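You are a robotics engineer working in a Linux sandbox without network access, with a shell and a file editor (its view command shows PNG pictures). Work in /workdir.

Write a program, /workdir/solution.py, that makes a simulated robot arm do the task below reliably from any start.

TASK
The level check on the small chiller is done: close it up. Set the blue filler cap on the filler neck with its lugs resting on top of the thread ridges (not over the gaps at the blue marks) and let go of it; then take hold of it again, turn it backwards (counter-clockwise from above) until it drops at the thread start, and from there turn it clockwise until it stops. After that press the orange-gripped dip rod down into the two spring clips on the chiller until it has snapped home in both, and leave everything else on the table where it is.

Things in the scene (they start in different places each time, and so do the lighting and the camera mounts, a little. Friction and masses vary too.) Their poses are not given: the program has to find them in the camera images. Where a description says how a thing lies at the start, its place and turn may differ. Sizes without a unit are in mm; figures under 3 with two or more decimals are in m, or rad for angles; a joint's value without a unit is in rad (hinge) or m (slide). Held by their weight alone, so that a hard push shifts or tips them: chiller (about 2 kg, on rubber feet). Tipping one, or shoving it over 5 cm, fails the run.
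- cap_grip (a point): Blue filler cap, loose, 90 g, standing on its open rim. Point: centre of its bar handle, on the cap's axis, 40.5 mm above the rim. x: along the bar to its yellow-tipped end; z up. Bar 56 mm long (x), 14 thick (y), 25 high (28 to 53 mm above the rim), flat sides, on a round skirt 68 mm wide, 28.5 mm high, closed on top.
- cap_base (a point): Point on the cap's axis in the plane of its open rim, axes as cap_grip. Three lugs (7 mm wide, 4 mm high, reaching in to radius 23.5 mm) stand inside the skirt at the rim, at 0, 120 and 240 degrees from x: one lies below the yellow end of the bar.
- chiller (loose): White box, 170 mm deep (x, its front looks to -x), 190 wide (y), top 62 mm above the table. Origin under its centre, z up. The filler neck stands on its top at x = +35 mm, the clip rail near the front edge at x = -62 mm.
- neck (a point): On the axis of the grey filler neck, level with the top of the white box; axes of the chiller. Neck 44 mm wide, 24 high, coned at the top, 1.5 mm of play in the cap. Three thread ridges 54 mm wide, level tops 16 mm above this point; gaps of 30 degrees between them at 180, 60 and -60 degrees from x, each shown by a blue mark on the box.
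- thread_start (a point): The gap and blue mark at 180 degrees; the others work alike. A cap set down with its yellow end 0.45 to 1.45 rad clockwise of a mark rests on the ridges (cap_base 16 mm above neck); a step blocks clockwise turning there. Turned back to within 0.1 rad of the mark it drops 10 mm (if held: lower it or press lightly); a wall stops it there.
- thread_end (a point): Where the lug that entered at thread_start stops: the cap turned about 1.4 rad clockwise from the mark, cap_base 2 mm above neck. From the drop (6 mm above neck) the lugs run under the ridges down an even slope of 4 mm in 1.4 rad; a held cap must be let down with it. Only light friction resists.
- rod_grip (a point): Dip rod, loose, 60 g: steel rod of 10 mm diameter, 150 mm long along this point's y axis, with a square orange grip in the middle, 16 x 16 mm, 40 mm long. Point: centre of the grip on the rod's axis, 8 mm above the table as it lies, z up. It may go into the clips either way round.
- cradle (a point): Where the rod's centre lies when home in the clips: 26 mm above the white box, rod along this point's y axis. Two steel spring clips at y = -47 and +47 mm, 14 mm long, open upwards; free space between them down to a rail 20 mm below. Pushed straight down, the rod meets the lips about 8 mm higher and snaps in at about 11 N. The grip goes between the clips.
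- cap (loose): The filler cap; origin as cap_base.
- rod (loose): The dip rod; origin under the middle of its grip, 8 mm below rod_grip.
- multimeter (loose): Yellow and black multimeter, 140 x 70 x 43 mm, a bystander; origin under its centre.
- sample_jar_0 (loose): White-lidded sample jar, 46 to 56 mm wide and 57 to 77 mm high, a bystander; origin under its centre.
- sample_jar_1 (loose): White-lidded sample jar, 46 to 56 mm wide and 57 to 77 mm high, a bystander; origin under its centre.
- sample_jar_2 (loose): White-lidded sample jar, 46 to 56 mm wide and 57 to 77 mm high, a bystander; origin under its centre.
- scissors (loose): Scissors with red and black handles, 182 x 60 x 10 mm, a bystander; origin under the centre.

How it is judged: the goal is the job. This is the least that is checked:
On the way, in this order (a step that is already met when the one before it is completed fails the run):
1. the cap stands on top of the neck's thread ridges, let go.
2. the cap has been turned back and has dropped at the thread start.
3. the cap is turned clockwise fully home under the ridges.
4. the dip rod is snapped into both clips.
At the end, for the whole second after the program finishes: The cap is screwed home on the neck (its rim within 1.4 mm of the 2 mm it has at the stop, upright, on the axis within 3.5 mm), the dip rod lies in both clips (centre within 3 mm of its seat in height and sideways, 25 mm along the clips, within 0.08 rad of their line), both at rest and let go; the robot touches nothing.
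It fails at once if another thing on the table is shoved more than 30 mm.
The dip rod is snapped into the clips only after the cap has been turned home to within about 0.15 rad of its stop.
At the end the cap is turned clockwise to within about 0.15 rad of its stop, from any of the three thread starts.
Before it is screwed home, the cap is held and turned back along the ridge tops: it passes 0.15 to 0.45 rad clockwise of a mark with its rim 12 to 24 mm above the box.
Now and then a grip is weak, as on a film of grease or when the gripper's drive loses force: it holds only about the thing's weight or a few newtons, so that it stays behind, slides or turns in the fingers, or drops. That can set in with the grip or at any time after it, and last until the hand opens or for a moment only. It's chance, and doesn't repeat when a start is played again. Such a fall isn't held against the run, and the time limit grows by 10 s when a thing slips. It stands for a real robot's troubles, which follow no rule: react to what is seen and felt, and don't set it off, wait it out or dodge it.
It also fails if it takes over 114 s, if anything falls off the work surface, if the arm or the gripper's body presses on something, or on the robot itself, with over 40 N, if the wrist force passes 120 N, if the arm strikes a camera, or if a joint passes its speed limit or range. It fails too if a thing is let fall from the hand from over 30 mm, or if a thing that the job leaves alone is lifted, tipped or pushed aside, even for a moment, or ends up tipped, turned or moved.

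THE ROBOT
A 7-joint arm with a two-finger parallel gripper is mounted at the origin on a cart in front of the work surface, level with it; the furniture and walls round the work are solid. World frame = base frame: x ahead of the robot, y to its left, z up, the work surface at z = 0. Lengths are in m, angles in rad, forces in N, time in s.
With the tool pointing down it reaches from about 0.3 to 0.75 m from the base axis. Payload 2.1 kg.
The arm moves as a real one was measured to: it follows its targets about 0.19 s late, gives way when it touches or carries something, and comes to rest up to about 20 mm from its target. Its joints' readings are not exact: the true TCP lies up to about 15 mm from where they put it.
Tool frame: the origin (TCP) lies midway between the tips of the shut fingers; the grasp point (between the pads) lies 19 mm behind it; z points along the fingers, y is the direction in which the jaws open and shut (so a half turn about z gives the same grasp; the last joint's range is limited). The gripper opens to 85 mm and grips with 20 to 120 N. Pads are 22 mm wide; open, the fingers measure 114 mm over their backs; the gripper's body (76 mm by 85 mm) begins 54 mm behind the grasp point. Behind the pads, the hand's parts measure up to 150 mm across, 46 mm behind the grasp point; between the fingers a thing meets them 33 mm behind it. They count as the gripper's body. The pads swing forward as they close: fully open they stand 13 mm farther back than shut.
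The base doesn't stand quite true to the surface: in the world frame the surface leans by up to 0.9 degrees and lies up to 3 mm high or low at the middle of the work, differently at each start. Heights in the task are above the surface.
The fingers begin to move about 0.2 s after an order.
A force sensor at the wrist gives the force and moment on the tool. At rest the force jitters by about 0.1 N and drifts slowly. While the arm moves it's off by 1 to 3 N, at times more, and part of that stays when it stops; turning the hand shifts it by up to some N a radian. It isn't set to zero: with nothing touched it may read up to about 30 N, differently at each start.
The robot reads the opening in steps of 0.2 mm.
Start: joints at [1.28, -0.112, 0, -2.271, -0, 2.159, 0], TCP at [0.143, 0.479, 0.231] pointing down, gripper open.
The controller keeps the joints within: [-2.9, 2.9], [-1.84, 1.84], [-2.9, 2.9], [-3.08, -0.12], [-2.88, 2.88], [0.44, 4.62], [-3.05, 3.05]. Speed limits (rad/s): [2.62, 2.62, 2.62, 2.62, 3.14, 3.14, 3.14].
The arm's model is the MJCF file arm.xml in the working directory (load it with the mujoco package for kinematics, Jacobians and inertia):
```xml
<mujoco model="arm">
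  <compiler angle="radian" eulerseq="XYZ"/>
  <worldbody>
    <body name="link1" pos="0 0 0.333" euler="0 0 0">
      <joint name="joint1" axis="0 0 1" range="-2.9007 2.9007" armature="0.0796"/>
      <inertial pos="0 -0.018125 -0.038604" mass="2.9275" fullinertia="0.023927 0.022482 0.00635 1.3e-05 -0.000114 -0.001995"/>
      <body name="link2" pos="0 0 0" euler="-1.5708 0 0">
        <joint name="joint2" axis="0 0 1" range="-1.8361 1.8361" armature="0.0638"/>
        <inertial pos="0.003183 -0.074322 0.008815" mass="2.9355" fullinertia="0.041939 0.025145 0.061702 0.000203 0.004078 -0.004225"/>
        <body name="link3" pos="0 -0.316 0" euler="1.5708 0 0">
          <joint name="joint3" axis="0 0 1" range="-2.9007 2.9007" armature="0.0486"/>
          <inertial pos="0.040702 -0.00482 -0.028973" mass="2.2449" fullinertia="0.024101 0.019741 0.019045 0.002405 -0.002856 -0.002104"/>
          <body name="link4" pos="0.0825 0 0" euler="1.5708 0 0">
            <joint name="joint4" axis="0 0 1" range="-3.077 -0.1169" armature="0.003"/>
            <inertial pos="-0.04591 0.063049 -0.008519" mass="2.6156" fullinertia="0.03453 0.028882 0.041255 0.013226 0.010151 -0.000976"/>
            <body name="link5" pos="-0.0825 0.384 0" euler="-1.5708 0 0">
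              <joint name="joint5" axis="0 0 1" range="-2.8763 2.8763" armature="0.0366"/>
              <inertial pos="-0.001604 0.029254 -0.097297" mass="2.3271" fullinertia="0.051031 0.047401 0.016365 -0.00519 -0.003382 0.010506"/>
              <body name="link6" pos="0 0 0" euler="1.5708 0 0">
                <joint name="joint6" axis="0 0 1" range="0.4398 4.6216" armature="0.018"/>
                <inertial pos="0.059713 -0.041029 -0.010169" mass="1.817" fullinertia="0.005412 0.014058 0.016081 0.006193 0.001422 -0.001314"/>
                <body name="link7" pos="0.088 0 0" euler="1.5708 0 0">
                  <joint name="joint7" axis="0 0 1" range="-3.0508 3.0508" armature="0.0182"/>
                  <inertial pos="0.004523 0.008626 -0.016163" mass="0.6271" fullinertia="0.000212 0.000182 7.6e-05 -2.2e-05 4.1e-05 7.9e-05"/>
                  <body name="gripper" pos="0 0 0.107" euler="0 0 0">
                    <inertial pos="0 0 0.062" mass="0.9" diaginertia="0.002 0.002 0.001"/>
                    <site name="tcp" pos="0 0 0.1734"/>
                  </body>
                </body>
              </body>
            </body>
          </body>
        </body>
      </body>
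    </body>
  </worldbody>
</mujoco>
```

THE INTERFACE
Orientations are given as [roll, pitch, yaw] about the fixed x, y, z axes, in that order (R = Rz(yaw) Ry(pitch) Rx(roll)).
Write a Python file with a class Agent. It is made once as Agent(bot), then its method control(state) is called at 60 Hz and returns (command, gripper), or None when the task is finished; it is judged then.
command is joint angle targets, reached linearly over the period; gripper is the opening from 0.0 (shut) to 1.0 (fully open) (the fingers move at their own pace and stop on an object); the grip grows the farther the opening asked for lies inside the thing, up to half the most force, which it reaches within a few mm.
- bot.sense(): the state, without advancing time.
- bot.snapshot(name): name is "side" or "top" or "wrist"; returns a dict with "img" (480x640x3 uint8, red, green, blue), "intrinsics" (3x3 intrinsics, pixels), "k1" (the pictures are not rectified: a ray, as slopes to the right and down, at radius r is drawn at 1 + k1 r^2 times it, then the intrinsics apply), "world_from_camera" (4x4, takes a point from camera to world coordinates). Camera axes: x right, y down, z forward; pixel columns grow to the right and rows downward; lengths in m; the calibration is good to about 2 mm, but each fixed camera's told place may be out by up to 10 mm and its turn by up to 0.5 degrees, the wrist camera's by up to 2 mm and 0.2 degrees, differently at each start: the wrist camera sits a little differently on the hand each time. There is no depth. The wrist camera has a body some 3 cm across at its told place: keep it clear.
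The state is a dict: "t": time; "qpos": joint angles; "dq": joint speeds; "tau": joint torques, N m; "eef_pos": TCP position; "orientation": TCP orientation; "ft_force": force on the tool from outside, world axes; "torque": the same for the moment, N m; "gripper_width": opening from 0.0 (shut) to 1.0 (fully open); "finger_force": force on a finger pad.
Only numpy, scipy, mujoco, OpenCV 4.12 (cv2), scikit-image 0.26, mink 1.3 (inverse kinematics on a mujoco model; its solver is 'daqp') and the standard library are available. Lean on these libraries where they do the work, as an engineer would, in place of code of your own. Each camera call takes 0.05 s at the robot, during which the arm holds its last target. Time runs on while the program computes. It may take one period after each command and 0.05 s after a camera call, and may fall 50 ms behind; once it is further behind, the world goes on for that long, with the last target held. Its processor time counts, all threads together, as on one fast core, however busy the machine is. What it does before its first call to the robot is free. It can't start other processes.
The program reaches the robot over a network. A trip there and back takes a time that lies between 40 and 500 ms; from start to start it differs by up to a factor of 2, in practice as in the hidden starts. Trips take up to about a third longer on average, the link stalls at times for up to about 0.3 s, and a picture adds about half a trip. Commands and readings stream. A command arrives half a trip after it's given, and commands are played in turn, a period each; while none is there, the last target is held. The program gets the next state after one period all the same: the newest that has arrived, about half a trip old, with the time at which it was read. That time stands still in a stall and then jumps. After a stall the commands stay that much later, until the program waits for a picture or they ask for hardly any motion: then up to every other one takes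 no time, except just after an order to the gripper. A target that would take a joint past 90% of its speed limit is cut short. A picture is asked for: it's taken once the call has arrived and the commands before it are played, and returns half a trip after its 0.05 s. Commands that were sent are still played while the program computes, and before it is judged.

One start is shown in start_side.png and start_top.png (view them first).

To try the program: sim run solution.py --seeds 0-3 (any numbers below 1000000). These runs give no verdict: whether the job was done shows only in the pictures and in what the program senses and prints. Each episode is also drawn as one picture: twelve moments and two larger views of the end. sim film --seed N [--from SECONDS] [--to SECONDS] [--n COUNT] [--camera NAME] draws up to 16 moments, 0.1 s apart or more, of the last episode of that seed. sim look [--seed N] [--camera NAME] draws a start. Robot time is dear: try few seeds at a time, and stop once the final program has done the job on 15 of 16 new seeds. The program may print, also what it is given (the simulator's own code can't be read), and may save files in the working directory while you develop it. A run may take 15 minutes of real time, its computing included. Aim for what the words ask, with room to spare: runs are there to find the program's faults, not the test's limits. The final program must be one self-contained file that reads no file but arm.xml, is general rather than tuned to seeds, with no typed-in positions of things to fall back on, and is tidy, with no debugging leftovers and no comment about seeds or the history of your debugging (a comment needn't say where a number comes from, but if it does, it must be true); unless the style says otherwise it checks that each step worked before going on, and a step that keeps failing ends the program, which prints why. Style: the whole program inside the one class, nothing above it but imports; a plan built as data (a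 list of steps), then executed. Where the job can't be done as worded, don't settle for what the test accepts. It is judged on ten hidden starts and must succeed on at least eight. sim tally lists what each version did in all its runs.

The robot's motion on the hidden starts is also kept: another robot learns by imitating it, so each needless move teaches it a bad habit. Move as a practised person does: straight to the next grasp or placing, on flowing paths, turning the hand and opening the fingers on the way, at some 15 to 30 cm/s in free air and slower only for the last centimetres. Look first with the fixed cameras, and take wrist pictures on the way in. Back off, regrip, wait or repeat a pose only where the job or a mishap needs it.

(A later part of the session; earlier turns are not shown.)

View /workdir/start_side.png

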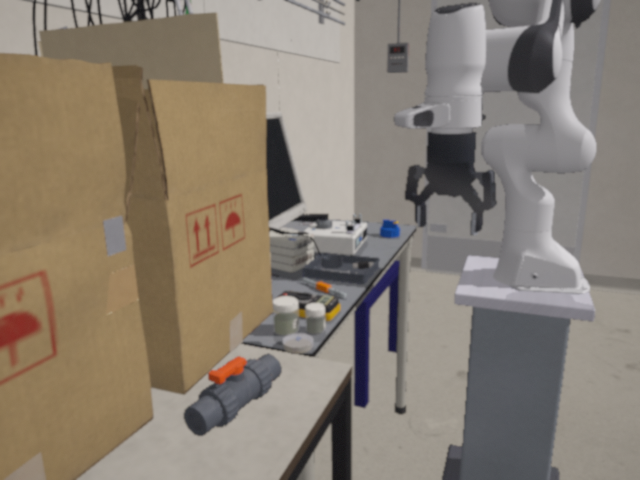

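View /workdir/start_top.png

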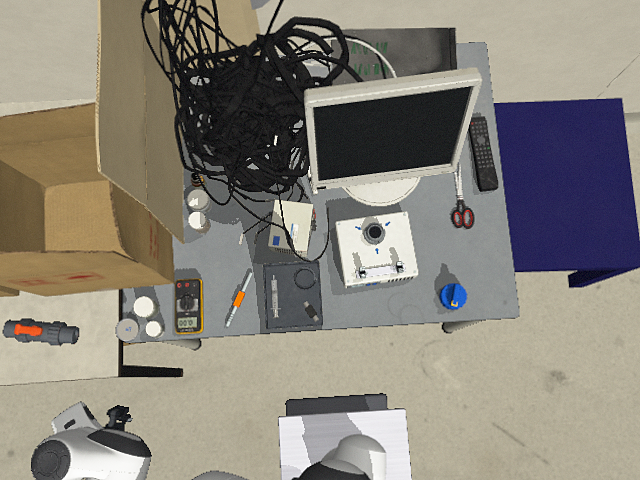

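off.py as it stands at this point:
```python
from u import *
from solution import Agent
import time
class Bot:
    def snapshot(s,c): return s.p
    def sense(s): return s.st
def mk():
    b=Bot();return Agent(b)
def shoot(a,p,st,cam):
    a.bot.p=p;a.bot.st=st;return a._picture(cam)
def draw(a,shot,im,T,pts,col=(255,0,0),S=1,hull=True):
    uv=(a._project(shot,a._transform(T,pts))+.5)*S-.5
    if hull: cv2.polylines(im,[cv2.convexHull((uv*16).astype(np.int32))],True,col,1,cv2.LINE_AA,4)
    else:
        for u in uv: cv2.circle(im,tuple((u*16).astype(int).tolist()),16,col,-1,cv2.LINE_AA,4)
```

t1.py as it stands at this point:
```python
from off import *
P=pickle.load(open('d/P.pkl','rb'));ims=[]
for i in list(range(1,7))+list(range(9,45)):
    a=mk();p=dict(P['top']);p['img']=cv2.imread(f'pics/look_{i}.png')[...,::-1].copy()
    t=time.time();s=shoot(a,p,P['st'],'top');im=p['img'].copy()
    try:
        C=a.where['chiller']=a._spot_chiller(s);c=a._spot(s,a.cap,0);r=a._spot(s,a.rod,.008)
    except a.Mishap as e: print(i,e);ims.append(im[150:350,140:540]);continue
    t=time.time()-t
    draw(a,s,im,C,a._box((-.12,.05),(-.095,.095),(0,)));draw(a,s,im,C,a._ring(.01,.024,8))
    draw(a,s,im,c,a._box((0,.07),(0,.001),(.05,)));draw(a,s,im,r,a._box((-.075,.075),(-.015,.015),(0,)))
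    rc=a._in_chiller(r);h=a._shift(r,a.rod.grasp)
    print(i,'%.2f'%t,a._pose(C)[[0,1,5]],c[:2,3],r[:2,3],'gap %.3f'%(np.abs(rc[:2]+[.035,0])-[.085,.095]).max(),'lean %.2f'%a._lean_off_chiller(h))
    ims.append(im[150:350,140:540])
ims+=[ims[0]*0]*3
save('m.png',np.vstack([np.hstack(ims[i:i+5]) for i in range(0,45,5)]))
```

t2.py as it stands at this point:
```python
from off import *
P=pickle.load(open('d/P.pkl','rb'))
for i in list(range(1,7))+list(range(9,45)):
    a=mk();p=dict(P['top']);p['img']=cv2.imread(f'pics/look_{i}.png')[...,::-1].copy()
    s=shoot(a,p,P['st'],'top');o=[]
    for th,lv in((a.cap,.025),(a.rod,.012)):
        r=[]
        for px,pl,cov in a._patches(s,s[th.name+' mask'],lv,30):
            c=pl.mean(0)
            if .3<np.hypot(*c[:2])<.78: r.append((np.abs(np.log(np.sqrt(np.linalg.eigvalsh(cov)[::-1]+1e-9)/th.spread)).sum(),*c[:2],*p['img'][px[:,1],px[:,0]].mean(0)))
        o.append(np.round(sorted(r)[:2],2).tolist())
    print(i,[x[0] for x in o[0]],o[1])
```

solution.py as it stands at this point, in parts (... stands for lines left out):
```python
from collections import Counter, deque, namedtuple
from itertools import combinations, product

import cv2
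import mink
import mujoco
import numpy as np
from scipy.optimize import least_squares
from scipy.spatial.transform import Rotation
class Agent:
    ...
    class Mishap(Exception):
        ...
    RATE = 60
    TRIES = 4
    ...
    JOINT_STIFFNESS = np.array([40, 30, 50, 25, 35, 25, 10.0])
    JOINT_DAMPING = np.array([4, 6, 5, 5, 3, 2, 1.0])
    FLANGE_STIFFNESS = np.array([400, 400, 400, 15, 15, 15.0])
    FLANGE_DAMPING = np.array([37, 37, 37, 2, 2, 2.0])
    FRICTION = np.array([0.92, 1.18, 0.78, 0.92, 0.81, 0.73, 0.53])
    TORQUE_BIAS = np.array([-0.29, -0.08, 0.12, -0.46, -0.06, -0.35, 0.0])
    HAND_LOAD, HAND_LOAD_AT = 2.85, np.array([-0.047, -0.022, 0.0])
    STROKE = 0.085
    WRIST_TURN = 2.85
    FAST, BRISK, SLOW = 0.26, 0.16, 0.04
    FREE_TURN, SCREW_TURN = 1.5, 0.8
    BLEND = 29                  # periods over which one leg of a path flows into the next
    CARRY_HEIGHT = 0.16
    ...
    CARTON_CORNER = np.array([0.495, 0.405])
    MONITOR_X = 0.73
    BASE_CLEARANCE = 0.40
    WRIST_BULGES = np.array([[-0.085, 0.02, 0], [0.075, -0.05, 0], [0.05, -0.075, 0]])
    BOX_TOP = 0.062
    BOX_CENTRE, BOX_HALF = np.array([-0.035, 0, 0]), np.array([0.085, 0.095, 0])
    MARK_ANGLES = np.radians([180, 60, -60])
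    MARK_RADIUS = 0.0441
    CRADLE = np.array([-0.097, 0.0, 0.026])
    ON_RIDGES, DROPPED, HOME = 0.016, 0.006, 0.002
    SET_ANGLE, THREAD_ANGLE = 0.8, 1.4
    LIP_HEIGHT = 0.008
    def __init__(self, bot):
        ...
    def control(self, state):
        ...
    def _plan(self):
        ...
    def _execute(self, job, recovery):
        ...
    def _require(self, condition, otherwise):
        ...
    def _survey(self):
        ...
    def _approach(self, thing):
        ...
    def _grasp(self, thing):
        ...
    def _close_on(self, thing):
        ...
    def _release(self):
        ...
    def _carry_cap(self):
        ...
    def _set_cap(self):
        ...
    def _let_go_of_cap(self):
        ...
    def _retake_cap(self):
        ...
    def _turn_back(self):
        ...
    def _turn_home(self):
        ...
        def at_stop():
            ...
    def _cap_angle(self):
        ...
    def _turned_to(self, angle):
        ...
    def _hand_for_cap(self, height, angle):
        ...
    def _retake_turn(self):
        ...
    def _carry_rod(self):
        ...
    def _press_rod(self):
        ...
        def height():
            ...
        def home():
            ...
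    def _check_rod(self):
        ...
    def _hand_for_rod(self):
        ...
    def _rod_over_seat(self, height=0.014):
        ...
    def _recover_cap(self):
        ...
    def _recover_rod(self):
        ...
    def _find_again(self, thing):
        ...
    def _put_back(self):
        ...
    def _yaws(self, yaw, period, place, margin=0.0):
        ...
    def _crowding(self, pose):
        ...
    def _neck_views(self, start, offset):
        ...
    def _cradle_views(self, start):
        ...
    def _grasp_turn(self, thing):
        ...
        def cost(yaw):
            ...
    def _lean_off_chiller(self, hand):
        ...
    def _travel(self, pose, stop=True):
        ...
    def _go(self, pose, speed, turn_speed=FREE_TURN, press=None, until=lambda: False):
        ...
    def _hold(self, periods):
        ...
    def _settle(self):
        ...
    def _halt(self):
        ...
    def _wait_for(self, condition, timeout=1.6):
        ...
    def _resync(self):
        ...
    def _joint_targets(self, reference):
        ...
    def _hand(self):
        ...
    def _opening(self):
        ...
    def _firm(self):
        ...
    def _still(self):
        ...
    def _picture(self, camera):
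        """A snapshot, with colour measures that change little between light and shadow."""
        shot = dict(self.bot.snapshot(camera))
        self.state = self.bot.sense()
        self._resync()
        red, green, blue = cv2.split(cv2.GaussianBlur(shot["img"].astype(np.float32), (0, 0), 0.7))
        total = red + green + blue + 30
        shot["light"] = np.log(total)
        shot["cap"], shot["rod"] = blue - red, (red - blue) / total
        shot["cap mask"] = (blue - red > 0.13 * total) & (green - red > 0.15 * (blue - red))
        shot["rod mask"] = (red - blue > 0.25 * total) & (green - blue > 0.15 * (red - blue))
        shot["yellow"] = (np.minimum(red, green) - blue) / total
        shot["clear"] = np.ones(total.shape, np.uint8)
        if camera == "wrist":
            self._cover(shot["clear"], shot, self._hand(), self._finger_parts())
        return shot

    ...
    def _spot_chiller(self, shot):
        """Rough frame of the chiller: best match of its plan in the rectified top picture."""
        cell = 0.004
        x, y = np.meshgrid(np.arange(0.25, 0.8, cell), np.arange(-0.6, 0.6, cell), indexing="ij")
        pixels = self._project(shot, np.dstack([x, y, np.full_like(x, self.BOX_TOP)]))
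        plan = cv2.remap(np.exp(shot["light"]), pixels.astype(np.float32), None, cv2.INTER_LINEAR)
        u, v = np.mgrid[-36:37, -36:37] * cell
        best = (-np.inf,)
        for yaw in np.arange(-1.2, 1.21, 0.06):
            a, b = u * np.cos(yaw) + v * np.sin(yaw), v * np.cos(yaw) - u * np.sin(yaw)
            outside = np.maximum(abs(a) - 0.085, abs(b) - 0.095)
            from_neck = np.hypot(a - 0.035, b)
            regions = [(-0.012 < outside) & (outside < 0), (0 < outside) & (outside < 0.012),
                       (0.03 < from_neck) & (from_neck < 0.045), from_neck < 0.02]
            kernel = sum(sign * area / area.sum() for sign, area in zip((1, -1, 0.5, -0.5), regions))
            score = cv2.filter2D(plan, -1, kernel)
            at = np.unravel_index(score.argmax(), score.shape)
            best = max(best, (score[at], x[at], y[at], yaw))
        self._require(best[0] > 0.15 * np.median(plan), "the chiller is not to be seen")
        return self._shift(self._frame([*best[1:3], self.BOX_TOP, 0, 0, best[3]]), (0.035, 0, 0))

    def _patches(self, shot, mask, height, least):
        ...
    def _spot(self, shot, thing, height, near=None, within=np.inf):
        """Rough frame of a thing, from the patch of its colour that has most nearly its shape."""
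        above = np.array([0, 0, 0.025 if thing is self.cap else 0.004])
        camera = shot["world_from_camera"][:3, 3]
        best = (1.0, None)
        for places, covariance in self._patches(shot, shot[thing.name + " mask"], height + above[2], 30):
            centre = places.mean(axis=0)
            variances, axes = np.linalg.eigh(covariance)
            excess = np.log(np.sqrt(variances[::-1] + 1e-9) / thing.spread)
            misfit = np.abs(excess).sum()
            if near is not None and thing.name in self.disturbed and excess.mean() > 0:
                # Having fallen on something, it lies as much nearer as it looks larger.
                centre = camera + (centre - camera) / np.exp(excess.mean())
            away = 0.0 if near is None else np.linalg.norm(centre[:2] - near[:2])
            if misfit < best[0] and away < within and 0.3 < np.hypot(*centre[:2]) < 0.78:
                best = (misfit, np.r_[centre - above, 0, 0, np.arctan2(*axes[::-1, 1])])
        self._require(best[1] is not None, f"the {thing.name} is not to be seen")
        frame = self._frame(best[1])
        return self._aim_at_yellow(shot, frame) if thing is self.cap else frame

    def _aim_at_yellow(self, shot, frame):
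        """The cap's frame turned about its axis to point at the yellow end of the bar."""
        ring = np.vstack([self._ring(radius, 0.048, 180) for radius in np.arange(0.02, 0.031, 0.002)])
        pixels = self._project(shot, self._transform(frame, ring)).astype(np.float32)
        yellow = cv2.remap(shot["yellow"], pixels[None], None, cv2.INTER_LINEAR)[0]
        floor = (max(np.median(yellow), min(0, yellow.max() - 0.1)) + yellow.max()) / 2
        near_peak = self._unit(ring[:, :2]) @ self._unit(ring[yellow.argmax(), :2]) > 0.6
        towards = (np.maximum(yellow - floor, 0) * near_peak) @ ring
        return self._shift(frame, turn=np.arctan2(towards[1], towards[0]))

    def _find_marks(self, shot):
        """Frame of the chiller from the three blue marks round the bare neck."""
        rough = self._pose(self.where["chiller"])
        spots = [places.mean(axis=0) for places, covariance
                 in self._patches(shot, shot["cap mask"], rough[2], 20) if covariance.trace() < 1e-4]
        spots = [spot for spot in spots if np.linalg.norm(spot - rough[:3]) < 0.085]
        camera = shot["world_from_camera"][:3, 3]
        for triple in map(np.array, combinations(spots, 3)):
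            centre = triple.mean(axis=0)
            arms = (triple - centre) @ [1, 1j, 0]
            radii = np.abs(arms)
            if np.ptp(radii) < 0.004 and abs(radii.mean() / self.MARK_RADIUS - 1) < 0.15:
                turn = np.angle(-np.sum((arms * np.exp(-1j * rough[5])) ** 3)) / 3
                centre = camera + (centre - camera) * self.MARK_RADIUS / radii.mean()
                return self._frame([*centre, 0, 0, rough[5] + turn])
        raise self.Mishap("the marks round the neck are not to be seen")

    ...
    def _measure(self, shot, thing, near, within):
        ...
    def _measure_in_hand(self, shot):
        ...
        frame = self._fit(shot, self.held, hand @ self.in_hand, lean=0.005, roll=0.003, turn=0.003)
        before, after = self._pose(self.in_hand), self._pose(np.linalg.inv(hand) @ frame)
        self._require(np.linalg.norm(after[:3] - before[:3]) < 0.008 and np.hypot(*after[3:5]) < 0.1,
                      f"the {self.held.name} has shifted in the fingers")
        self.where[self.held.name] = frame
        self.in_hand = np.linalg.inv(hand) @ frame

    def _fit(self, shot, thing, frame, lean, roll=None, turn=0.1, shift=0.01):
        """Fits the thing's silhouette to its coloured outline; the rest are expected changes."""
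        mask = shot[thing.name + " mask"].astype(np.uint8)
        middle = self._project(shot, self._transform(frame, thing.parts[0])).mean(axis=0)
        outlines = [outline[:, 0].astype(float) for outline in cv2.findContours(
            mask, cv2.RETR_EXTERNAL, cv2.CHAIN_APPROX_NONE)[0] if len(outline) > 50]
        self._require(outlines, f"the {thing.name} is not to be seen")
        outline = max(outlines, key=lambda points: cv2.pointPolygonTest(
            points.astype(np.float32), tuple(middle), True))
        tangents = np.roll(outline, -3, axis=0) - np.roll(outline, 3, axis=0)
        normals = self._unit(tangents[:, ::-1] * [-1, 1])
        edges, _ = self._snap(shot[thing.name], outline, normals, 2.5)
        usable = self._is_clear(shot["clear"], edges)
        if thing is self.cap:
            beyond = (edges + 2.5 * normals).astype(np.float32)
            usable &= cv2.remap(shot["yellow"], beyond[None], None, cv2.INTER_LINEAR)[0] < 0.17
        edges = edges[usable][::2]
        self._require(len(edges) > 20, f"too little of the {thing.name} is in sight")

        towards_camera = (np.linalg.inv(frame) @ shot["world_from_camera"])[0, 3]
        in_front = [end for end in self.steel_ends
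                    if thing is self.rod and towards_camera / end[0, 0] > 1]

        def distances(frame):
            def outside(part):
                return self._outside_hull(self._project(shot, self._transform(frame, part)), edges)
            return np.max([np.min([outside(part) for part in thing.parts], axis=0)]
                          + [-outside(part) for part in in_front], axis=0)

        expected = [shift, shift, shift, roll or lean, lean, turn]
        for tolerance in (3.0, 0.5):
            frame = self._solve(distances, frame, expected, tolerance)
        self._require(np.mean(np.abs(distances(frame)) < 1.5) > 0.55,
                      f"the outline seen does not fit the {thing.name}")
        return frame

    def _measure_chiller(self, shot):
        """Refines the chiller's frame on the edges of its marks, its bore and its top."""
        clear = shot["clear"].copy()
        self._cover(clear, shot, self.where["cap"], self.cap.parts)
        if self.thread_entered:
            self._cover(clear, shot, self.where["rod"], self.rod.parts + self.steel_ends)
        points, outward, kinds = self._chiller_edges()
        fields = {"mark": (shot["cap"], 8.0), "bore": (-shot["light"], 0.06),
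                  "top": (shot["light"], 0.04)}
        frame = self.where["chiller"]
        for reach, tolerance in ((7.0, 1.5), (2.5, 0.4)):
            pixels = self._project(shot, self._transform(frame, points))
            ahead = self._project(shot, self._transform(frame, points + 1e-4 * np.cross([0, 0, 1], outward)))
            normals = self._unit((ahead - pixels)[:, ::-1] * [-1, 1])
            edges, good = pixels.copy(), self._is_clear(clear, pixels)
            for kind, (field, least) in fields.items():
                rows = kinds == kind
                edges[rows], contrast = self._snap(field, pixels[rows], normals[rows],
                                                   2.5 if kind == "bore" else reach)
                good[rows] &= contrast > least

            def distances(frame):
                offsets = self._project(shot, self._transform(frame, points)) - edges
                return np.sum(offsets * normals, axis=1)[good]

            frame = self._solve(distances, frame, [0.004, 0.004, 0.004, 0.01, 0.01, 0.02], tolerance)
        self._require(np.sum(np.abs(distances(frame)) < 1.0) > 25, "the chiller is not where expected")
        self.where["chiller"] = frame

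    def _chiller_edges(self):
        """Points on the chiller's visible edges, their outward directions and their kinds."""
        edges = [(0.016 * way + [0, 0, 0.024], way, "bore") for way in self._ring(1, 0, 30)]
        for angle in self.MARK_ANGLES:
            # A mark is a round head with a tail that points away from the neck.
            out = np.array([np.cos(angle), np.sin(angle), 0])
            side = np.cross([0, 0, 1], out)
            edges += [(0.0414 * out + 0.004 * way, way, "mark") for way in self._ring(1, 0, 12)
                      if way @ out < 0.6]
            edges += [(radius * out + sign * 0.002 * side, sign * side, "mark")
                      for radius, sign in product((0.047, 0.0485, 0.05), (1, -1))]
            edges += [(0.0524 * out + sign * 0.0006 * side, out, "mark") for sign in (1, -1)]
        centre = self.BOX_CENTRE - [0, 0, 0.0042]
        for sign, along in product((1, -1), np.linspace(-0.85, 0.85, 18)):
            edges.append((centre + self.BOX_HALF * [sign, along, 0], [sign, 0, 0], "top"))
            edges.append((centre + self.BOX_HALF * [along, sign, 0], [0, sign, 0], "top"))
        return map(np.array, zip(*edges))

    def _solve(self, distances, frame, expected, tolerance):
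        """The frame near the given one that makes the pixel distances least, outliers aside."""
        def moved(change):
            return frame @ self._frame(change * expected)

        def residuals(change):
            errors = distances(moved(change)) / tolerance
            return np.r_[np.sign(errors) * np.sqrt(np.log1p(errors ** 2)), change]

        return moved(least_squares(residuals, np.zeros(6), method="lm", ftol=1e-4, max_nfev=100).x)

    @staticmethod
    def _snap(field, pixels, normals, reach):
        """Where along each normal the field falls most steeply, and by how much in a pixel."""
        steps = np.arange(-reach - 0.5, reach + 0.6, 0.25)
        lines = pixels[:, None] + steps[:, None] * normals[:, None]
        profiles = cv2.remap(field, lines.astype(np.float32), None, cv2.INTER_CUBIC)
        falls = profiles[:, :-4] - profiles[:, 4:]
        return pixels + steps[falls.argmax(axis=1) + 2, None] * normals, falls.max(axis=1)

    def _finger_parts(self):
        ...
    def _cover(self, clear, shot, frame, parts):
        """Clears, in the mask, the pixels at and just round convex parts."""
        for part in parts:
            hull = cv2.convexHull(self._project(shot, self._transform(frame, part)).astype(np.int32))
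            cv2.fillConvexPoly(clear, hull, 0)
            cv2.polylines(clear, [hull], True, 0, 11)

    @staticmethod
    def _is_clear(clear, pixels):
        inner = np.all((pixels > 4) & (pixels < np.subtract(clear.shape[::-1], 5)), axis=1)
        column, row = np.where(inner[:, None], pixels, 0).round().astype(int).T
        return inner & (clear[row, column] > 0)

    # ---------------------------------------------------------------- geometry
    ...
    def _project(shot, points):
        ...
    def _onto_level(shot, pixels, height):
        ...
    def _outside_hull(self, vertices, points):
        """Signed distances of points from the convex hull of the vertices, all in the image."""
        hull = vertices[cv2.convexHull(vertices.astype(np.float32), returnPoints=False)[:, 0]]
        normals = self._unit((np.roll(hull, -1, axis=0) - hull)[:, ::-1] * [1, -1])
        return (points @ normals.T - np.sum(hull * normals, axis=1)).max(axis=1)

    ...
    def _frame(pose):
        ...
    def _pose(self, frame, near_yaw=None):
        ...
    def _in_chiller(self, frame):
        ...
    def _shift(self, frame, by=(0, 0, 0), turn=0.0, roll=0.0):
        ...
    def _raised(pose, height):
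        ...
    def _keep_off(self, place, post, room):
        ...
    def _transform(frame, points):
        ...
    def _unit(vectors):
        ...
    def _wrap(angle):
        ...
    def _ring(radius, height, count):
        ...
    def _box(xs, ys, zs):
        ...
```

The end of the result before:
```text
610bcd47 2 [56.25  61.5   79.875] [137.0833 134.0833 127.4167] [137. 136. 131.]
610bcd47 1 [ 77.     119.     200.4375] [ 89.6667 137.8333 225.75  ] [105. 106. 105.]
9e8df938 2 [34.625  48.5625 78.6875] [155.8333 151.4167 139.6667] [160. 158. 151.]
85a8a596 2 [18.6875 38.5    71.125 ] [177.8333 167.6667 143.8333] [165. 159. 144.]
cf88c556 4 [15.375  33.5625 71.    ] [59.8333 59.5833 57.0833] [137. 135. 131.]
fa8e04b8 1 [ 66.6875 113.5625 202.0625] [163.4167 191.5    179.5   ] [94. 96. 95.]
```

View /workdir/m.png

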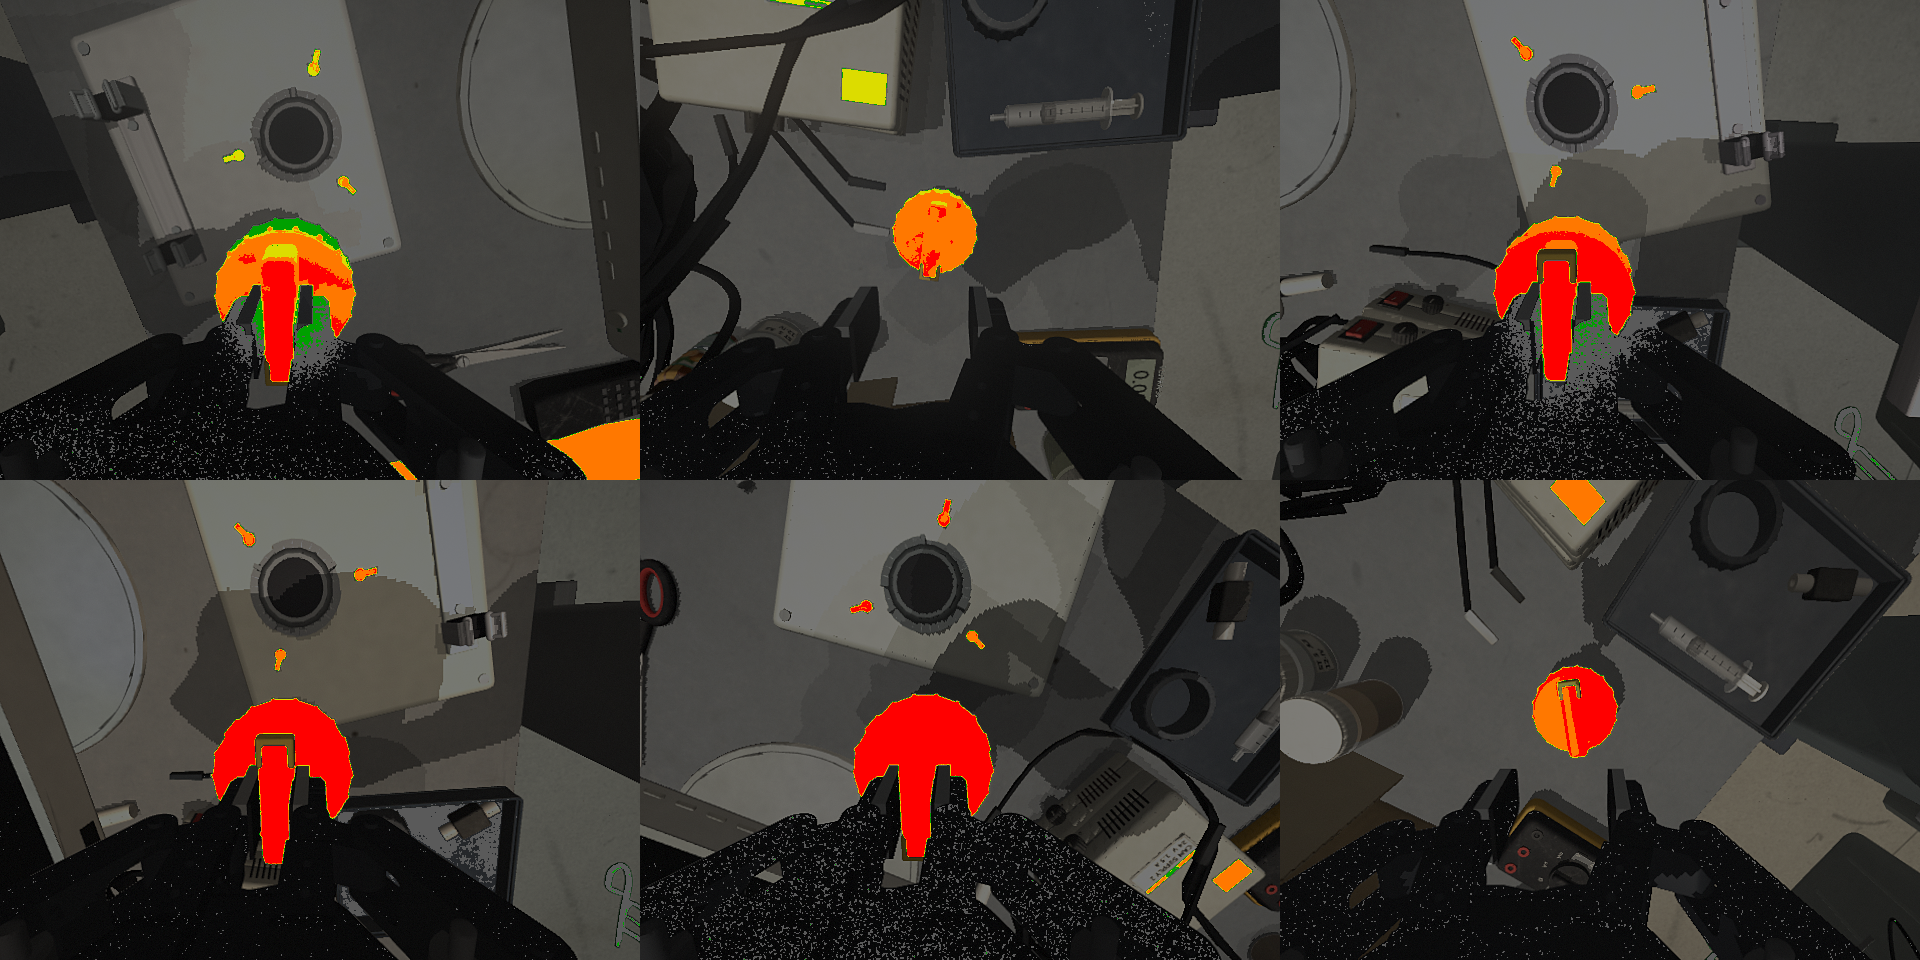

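```bash
cd /workdir; python - <<'E'
s=open('solution.py').read()
def rep(a,b):
    global s
    assert a in s,a
    s=s.replace(a,b)
def between(a,b,new):
    global s
    i=s.index(a);j=s.index(b,i);s=s[:i]+new+s[j:]
between('        shot["cap mask"] =','        shot["yellow"]','''        cap_hue, rod_hue = green - red > 0.08 * (blue - red), green - blue > 0.15 * (red - blue)
        # The first mask copes with glare, the second with a tinted background.
        shot["masks"] = {"cap": [cap_hue & (blue - red > least * total) for least in (0.065, 0.13)],
                         "rod": [rod_hue & (red - blue > least * total) for least in (0.17, 0.27)]}
''')
rep('''        for places, covariance in self._patches(shot, shot[thing.name + " mask"], height + above[2], 30):
''','''        for places, covariance in chain(*(self._patches(shot, mask, height + above[2], 30)
                                          for mask in shot["masks"][thing.name])):
''')
rep("import combinations","import chain, combinations")
rep('''        spots = [places.mean(axis=0) for places, covariance
                 in self._patches(shot, shot["cap mask"], rough[2], 20) if covariance.trace() < 1e-4]
''','''        patches = self._patches(shot, shot["masks"]["cap"][0], rough[2], 40)
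        spots = [places.mean(axis=0) for places, covariance in patches if covariance.trace() < 1e-4]
''')
between("    def _fit(","    def _chiller_edges",'''    def _fit(self, shot, thing, frame, lean, roll=None, turn=0.1, shift=0.01):
        """Fits the thing's silhouette to its coloured outline; the rest are expected changes."""
        towards_camera = (np.linalg.inv(frame) @ shot["world_from_camera"])[0, 3]
        in_front = [end for end in self.steel_ends
                    if thing is self.rod and towards_camera / end[0, 0] > 1]

        def distances(frame):
            def outside(part):
                return self._outside_hull(self._project(shot, self._transform(frame, part)), edges)
            return np.max([np.min([outside(part) for part in thing.parts], axis=0)]
                          + [-outside(part) for part in in_front], axis=0)

        best, best_share = None, 0.55
        for mask in shot["masks"][thing.name]:
            edges = self._outline(shot, thing, frame, mask)
            if len(edges) < 20 or best_share > 0.85:
                continue
            fitted = frame
            for tolerance in (3.0, 0.5):
                fitted = self._solve(distances, fitted, [shift, shift, shift, roll or lean, lean, turn],
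                                     tolerance)
            share = np.mean(np.abs(distances(fitted)) < 1.5)
            if share > best_share:
                best, best_share = fitted, share
        self._require(best is not None, f"no outline in sight fits the {thing.name}")
        return best

    def _outline(self, shot, thing, frame, mask):
        """Sub-pixel points on the unhidden outline of the mask's patch at the thing."""
        middle = tuple(self._project(shot, self._transform(frame, thing.parts[0])).mean(axis=0))
        outlines = [outline for outline in cv2.findContours(
            mask.astype(np.uint8), cv2.RETR_EXTERNAL, cv2.CHAIN_APPROX_NONE)[0] if len(outline) > 50]
        if not outlines:
            return []
        outline = max(outlines, key=lambda points: cv2.pointPolygonTest(points, middle, True))
        outline = outline[:, 0].astype(float)
        normals = self._normals(np.roll(outline, -3, axis=0) - np.roll(outline, 3, axis=0))
        edges, _ = self._snap(shot[thing.name], outline, normals, 2.5)
        usable = self._is_clear(shot["clear"], edges)
        if thing is self.cap:
            usable &= self._sample(shot["yellow"], (edges + 2.5 * normals)[None])[0] < 0.17
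        return edges[usable][::2]

    def _measure_chiller(self, shot):
        """Refines the chiller's frame on the edges of its marks, its bore and its top."""
        points, outward, kinds = self._chiller_edges()
        fields = {"mark": (shot["cap"], 8.0), "bore": (-shot["light"], 0.06),
                  "top": (shot["light"], 0.04)}
        frame = self.where["chiller"]
        pixels = self._project(shot, self._transform(frame, points))
        along = self._transform(frame, points + 1e-4 * np.cross([0, 0, 1], outward))
        normals = self._normals(self._project(shot, along) - pixels)
        clear = shot["clear"].copy()
        self._cover(clear, shot, self.where["cap"], self.cap.parts)
        if self.thread_entered:
            self._cover(clear, shot, self.where["rod"], self.rod.parts + self.steel_ends)
        in_sight = self._is_clear(clear, pixels)

        shifts = self._box(*2 * [np.arange(-0.015, 0.0151, 0.0015)], [0])
        shifted = self._project(shot, self._transform(frame, points + shifts[:, None]))
        score = 0
        for kind, (field, least) in fields.items():
            falls = self._sample(field, shifted - 1.5 * normals) - self._sample(field, shifted + 1.5 * normals)
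            score += np.clip(falls / least, 0, 4)[:, in_sight & (kinds == kind)].sum(axis=1)
        frame = self._shift(frame, shifts[score.argmax()])

        def distances(frame):
            offsets = self._project(shot, self._transform(frame, points)) - edges
            return np.sum(offsets * normals, axis=1)[usable]

        for reach, tolerance in ((4.0, 1.2), (2.5, 0.4)):
            edges = self._project(shot, self._transform(frame, points))
            usable = in_sight & self._is_clear(shot["clear"], edges)
            for kind, (field, least) in fields.items():
                rows = kinds == kind
                edges[rows], falls = self._snap(field, edges[rows], normals[rows], reach)
                usable[rows] &= falls > least
            frame = self._solve(distances, frame, [0.004, 0.004, 0.004, 0.01, 0.01, 0.02], tolerance)
        self._require(np.sum(np.abs(distances(frame)) < 1.0) > 25, "the chiller is not where expected")
        self.where["chiller"] = frame

''')
between("    @staticmethod\n    def _snap","        falls = profiles",'''    @staticmethod
    def _sample(field, pixels):
        return cv2.remap(field, pixels.astype(np.float32), None, cv2.INTER_CUBIC)

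    def _snap(self, field, pixels, normals, reach):
        """Where along each normal the field falls most steeply, and by how much in a pixel."""
        steps = np.arange(-reach - 0.5, reach + 0.6, 0.25)
        profiles = self._sample(field, pixels[:, None] + steps[:, None] * normals[:, None])
''')
rep('''        pixels = self._project(shot, self._transform(frame, ring)).astype(np.float32)
        yellow = cv2.remap(shot["yellow"], pixels[None], None, cv2.INTER_LINEAR)[0]
''','''        yellow = self._sample(shot["yellow"], self._project(shot, self._transform(frame, ring[None])))[0]
''')
rep('''cv2.remap(np.exp(shot["light"]), pixels.astype(np.float32), None, cv2.INTER_LINEAR)''','''self._sample(np.exp(shot["light"]), pixels)''')
rep('''        normals = self._unit((np.roll(hull, -1, axis=0) - hull)[:, ::-1] * [1, -1])
''','''        normals = self._normals(hull - np.roll(hull, -1, axis=0))
''')
rep('''    @staticmethod
    def _wrap(''','''    def _normals(self, tangents):
        """Outward normals of an outline that runs counter-clockwise in the image."""
        return self._unit(tangents[:, ::-1] * [-1, 1])

    @staticmethod
    def _wrap(''')
open('solution.py','w').write(s)
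E
cat > t9.py <<'E'
from off import *
import sys
mm=lambda v:np.round(np.asarray(v)*1e3,1)
rows={}
for f in sorted(glob.glob('d/r_*.pkl')):
    if '14065' in f: continue
    log,pics,ev=pickle.load(open(f,'rb'));k=f[4:12]
    for i,p in enumerate(pics):
        if p['cam']!='wrist': continue
        a=mk();a.where={n:v.copy() for n,v in p['before'].items()};s=shoot(a,p,p['st'],'wrist');H=a._hand();st=p['step'];t=time.time()
        a.thread_entered='rod' in st;th=a.rod if 'rod' in st else a.cap;o=''
        try:
            if st.startswith(('approach','find')):
                a._measure(s,th,a.where[th.name][:3,3],.25);T=a.where[th.name];F=a._fit(s,th,T,lean=.5,shift=.03)
                o='%s d %s free lean %s dz %s'%(mm(T[:3,3]),mm(T[:3,3]-p.get('after',p['before'])[th.name][:3,3]),np.round(a._pose(np.linalg.inv(T)@F,0)[3:5],2),mm(F[2,3]-T[2,3]))
            elif st.startswith('carry'):
                a.held=th;a.in_hand=p['in_hand'];a._measure_in_hand(s);F=a._fit(s,th,a.where[th.name],lean=.5,roll=.003,turn=.003);C0=a.where['chiller']
                if th is a.cap: a.where['chiller']=a._find_marks(s)
                a._measure_chiller(s)
                o='hand %s free pitch %.2f chiller %s moved %s yaw %.2f'%(mm(a.in_hand[:3,3]),a._pose(np.linalg.inv(H)@F,0)[4],mm(a._pose(a.where['chiller'],0)),mm(a.where['chiller'][:3,3]-C0[:3,3]),a.goal[5])
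            elif st.startswith('let'):
                o=mm(a._in_chiller(a._fit(s,th,a.where['cap'],lean=.01,turn=.003))[:3])
            else:
                a._measure_chiller(s);o=mm(a._in_chiller(a._fit(s,th,a.where['rod'],lean=.005))[:3]-a.CRADLE)
        except a.Mishap as e: o='FAIL '+str(e)
        rows.setdefault(st,[]).append('%s %2d %.2fs %s'%(k,i,time.time()-t,o))
for st,r in rows.items():
    if len(sys.argv)<2 or any(x in st for x in sys.argv[1:]): print(st);print('\n'.join(r))
E
python t9.py; sed -i "s/s\[th.name+' mask'\]/s['masks'][th.name][0]/; s/px,pl,cov/pl,cov/; s/,\*p\['img'\]\[px\[:,1\],px\[:,0\]\].mean(0)//" t2.py; python t2.py | awk '{print $1,$2,$3,$4,$7}' | tr '\n' ';'; python t1.py | grep -c gap
```

```text
approach cap
610bcd47  1 0.04s [563.3 236.2   2.8] d [ 0.  -0.1  0.3] free lean [ 0.   -0.05] dz 1.4
6c28a5e9  1 0.03s [ 400.5 -417.1   -4.3] d [ 0.  -0.1 -0.1] free lean [0.02 0.03] dz 1.3
85a8a596  1 0.03s [468.3 278.2   3.6] d [-0.   0.1 -0.1] free lean [0.03 0.02] dz 1.3
9e8df938  1 0.03s [451.2 238.3   5.6] d [-0.2 -0.1  0.4] free lean [0.01 0.04] dz 1.2
cf88c556  1 0.04s [454.5 373.2  10.2] d [-0.2  0.   0.5] free lean [ 0.05 -0.05] dz 1.8
cf88c556  3 0.03s [455.2 373.1   9.7] d [-0.1  0.1  0.4] free lean [ 0.05 -0.04] dz 1.9
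e0a806d9  1 0.03s [591.5 243.    8.1] d [-0.1 -0.   0.2] free lean [-0.01  0.03] dz 1.1
fa8e04b8  1 0.03s [521.9 247.    5.3] d [-0.   0.1 -0.1] free lean [0.04 0.01] dz 0.7
fb3f5ea5  1 0.03s [ 422.3 -377.7   -1.7] d [-0.  -0.   0.1] free lean [0.01 0.05] dz 1.9
carry cap
610bcd47  2 0.09s hand [  0.2   1.5 -32.9] free pitch -0.14 chiller [ 562.8 -137.9   67.   -15.8   -3.5    3.6] moved [ 2.1 -9.3  5. ] yaw -1.85
610bcd47  4 0.10s hand [  0.4   1.5 -33.1] free pitch -0.14 chiller [ 562.8 -137.9   67.   -15.4   -3.7    3.9] moved [ 2.1 -9.3  5. ] yaw -1.85
610bcd47  6 0.09s hand [  0.6   1.6 -31.8] free pitch -0.02 chiller [ 562.8 -137.9   66.9  -15.8   -2.7    3.8] moved [ 2.1 -9.3  4.9] yaw -1.85
610bcd47  8 0.09s hand [  0.8   1.6 -31.6] free pitch -0.14 chiller [ 562.8 -137.9   66.9  -15.7   -3.2    4.1] moved [ 2.1 -9.3  4.9] yaw -1.85
6c28a5e9  2 0.08s hand [  0.2   1.3 -33.3] free pitch -0.03 chiller [ 521.8 -103.8   61.9    3.4  -13.3   37.1] moved [ 4.6 13.9 -0.1] yaw -0.74
85a8a596  2 0.07s hand [  0.7   0.2 -33.4] free pitch -0.03 chiller [ 555.1 -152.8   66.8   -6.5   -2.3  141.6] moved [-5.3 -6.1  4.8] yaw 1.47
9e8df938  2 0.08s hand [ -0.6   1.  -33.6] free pitch -0.03 chiller [ 512.3 -126.4   68.9   -8.4   -5.4  247.5] moved [-1.8 -9.7  6.9] yaw 1.60
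cf88c556  4 0.07s hand [ -1.4   0.7 -32.9] free pitch -0.12 chiller [ 523.  -148.3   65.5    5.4  -25.9  223.1] moved [-7.3 -6.2  3.5] yaw 0.49
e0a806d9  2 0.08s hand [ -1.1   1.6 -33.5] free pitch -0.04 chiller [ 592.7 -260.7   68.8  -10.8    0.2 -103.1] moved [-4.1 -3.8  6.8] yaw -0.86
fa8e04b8  2 0.07s hand [  0.5   0.9 -34.3] free pitch -0.02 chiller [ 571.  -204.4   64.3    3.8  -15.2   90.8] moved [-3.2 -6.4  2.3] yaw 1.41
fb3f5ea5  2 0.08s hand [ -0.1   0.8 -34.2] free pitch -0.05 chiller [ 532.5 -158.    63.1   -9.7  -30.2   19.6] moved [5.3 5.8 1.1] yaw -0.74
find cap
610bcd47  3 0.05s [562.7 235.6   2.7] d [ 0. -0.  0.] free lean [-0.01 -0.05] dz 2.3
610bcd47  5 0.07s [562.4 236.2   2. ] d [-0.  0.  0.] free lean [-0.01 -0.05] dz 2.5
610bcd47  7 0.04s [562.4 236.8   2.8] d [-0.1 -0.2  0.8] free lean [-0.01 -0.04] dz 1.9
cf88c556  2 0.03s [455.9 373.7  10.3] d [-0.  -0.4 -3.9] free lean [ 0.1  -0.05] dz 3.7
let go of cap
6c28a5e9  3 0.03s [-0.8 -0.4 17.2]
85a8a596  3 0.03s [ 0.8  0.5 16.5]
9e8df938  3 0.02s [ 0.7  0.7 16.1]
cf88c556  5 0.03s [-0.1 -0.4 17. ]
e0a806d9  3 0.03s [-0.8  0.1 17.5]
fa8e04b8  3 0.03s [ 0.1  0.2 15.7]
fb3f5ea5  3 0.03s [-1.5  0.2 17.1]
approach rod
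6c28a5e9  4 0.02s [568.3 249.9  15.3] d [-0.  -0.   0.1] free lean [-0.02  0.01] dz 0.1
85a8a596  4 0.02s [ 452.1 -337.3   15.3] d [ 0.  -0.  -0.1] free lean [0.   0.01] dz -0.1
85a8a596  7 0.02s [ 452.8 -337.3   15.7] d [-0.   0.1  0.2] free lean [-0.01 -0.01] dz 0.0
85a8a596 10 0.02s [ 453.1 -337.3   15.2] d [-0.  0.  0.] free lean [-0.    0.01] dz -0.3
85a8a596 13 0.02s [ 453.4 -336.6   15.8] d [-0.1  0.1  0.3] free lean [-0.  0.] dz -0.0
9e8df938  4 0.02s [ 549.6 -378.    15.8] d [ 0.   0.  -0.1] free lean [-0.02  0.03] dz 1.4
cf88c556  6 0.02s [ 480.9 -370.5   10.5] d [ 0.   0.  -0.2] free lean [-0.02 -0.02] dz 0.1
e0a806d9  4 0.02s [ 531.3 -415.9   16.8] d [-0.   0.   0.1] free lean [ 0.02 -0.01] dz 0.9
fa8e04b8  4 0.03s [ 407.8 -391.8    8.4] d [-0.9 -1.9  7.5] free lean [-0.03  0.02] dz 1.5
fb3f5ea5  4 0.02s [535.9 289.   15.4] d [0.8 1.1 5.6] free lean [-0.02 -0.05] dz -0.1
carry rod
6c28a5e9  5 0.04s hand [-1.   1.6  5.5] free pitch -0.02 chiller [ 520.3 -109.6   65.1    5.7  -15.7   37.3] moved [-1.5 -5.9  3.2] yaw 1.61
85a8a596  5 0.03s hand [-0.4  0.2  4.8] free pitch -0.01 chiller [ 559.  -158.7   69.   -14.3   -8.1  139.8] moved [ 3.9 -5.9  2.2] yaw -1.43
85a8a596  8 0.03s hand [-1.   0.2  4.5] free pitch -0.02 chiller [ 559.  -158.7   69.1  -14.    -5.8  140.1] moved [ 3.9 -5.9  2.4] yaw -1.43
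85a8a596 11 0.03s hand [-1.5  0.2  3.8] free pitch -0.02 chiller [ 559.  -158.7   69.   -13.7   -7.1  140. ] moved [ 3.9 -5.9  2.3] yaw -1.43
85a8a596 14 0.03s hand [-1.1  0.2  4.5] free pitch -0.02 chiller [ 559.1 -158.7   69.   -15.4   -6.1  139.4] moved [ 4.  -5.9  2.3] yaw -1.44
9e8df938  5 0.03s hand [0.1 0.8 4.9] free pitch 0.02 chiller [ 514.7 -129.7   70.7   -9.6  -10.1  248.2] moved [ 2.4 -3.3  1.8] yaw 1.82
cf88c556  7 0.03s hand [-1.   0.3  5.3] free pitch -0.01 chiller [ 523.8 -152.7   68.3    7.9  -22.2  225.6] moved [ 0.8 -4.4  2.8] yaw 1.80
e0a806d9  5 0.03s hand [0.  1.6 5.5] free pitch -0.01 chiller [ 590.3 -264.3   72.    -9.3   -6.5 -103.1] moved [-2.3 -3.6  3.2] yaw 1.47
fa8e04b8  5 0.04s hand [-1.4  1.3  8.1] free pitch -0.01 chiller [ 572.6 -208.8   66.5    0.7   -9.6   92.7] moved [ 1.6 -4.4  2.1] yaw 1.67
fa8e04b8  8 0.09s hand [ 2.8 -0.1  8.9] free pitch 0.14 chiller [ 570.7 -208.1   66.4    1.1   -8.5   92.6] moved [-1.8  0.5  0.1] yaw 1.66
fb3f5ea5  5 0.04s hand [-0.5  0.8  8. ] free pitch 0.04 chiller [ 532.9 -162.3   65.6  -13.7  -15.8   16.2] moved [ 0.4 -4.3  2.5] yaw -1.55
check rod
6c28a5e9  6 0.02s [-0.6  1.5 -1.2]
9e8df938  6 0.02s [-0.5  0.7  0.6]
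cf88c556  8 0.02s [-0.3  0.5  0.2]
e0a806d9  6 0.02s [-0.6  1.2 -0.8]
fa8e04b8  6 0.02s [-0.5 -1.5 -0.3]
fa8e04b8 10 0.02s [-0.9 -1.3  4.5]
fb3f5ea5  6 0.02s [-0.9  4.4 -0.7]
find rod
85a8a596  6 0.02s [ 453.8 -338.5   14.6] d [ 0.  -0.  -0.2] free lean [0.   0.02] dz -0.2
85a8a596  9 0.02s [ 454.1 -338.    14.8] d [-0.   0.   0.1] free lean [-0.01 -0.  ] dz -0.3
85a8a596 12 0.02s [ 454.3 -337.7   14.4] d [-0.   0.1  0.3] free lean [ 0.01 -0.  ] dz 0.4
fa8e04b8  7 0.02s [ 475.3 -218.7   89.6] d [-0.5 -4.4 11.6] free lean [-0.03  0.01] dz 1.6
fa8e04b8  9 0.03s [ 473.4 -219.5   98.1] d [-0.3 -3.8  9.6] free lean [-0.02 -0.02] dz 0.4
1 [0.01, 2.32] [[0.05, [2.95,;2 [0.04, 2.33] [[0.04, [2.83,;3 [0.02, 2.27] [[0.05, [2.46,;4 [0.04, 2.18] [[0.03, [2.47,;5 [0.04, 2.31] [[0.12, [0.95,;6 [0.02, 2.25] [[0.06, [0.93,;9 [0.03, 2.2] [[0.11, [2.15,;10 [0.05, 1.15] [[0.07, [0.82,;11 [0.05, 2.34] [[0.04, [0.98,;12 [0.04, 2.4] [[0.05, [2.7,;13 [0.02, 2.28] [[0.07, [2.95,;14 [0.04, 2.3] [[0.07, [2.76,;15 [0.06, 2.3] [[0.02, [2.35,;16 [0.02, 2.27] [[0.06, [1.0,;17 [0.01, 2.29] [[0.04, [2.43,;18 [0.06, 2.32] [[0.08, [2.61,;19 [0.03, 2.4] [[0.01, [2.93,;20 [0.02, 2.35] [[0.11, [0.78,;21 [0.06, 2.37] [[0.07, [2.39,;22 [0.02, 2.29] [[0.06, [2.58,;23 [0.05, 2.31] [[0.06, [1.21,;24 [0.01, 2.29] [[0.09, [2.66,;25 [0.06, 2.35] [[0.06, [2.94,;26 [0.06, 2.25] [[0.04, [1.63,;27 [0.05, 2.33] [[0.08, [2.58,;28 [0.03, 2.25] [[0.08, [1.39,;29 [0.04, 2.31] [[0.13, [2.83,;30 [0.01, 2.26] [[0.05, [0.23,;31 [0.05, 2.37] [[0.14, [2.76,;32 [0.08, 2.31] [[0.12, [2.4,;33 [0.01, 2.31] [[0.05, [0.86,;34 [0.02, 2.24] [[0.07, [1.36,;35 [0.02, 2.27] [[0.07, [0.34,;36 [0.03, 2.36] [[0.03, [2.52,;37 [0.05, 2.34] [[0.07, [2.42,;38 [0.04, 2.32] [[0.11, [2.62,;39 [0.01, 2.32] [[0.09, [2.62,;40 [0.01, 2.25] [[0.08, [1.18,;41 [0.02, 2.32] [[0.04, [2.67,;42 [0.03, 2.29] [[0.1, [2.32,;43 [0.04, 2.34] [[0.1, [2.56,;44 [0.01, 2.28] [[0.07, [2.42,;0
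Traceback (most recent call last):
  File "/workdir/t1.py", line 12, in <module>
    rc=a._in_chiller(r);h=a._shift(r,a.rod.grasp)
                          ~~~~~~~~^^^^^^^^^^^^^^^
  File "/workdir/solution.py", line 925, in _shift
    return frame @ self._frame([*by, roll, 0, turn])
                               ^^^^^^^^^^^^^^^^^^^^
TypeError: Value after * must be an iterable, not float
```

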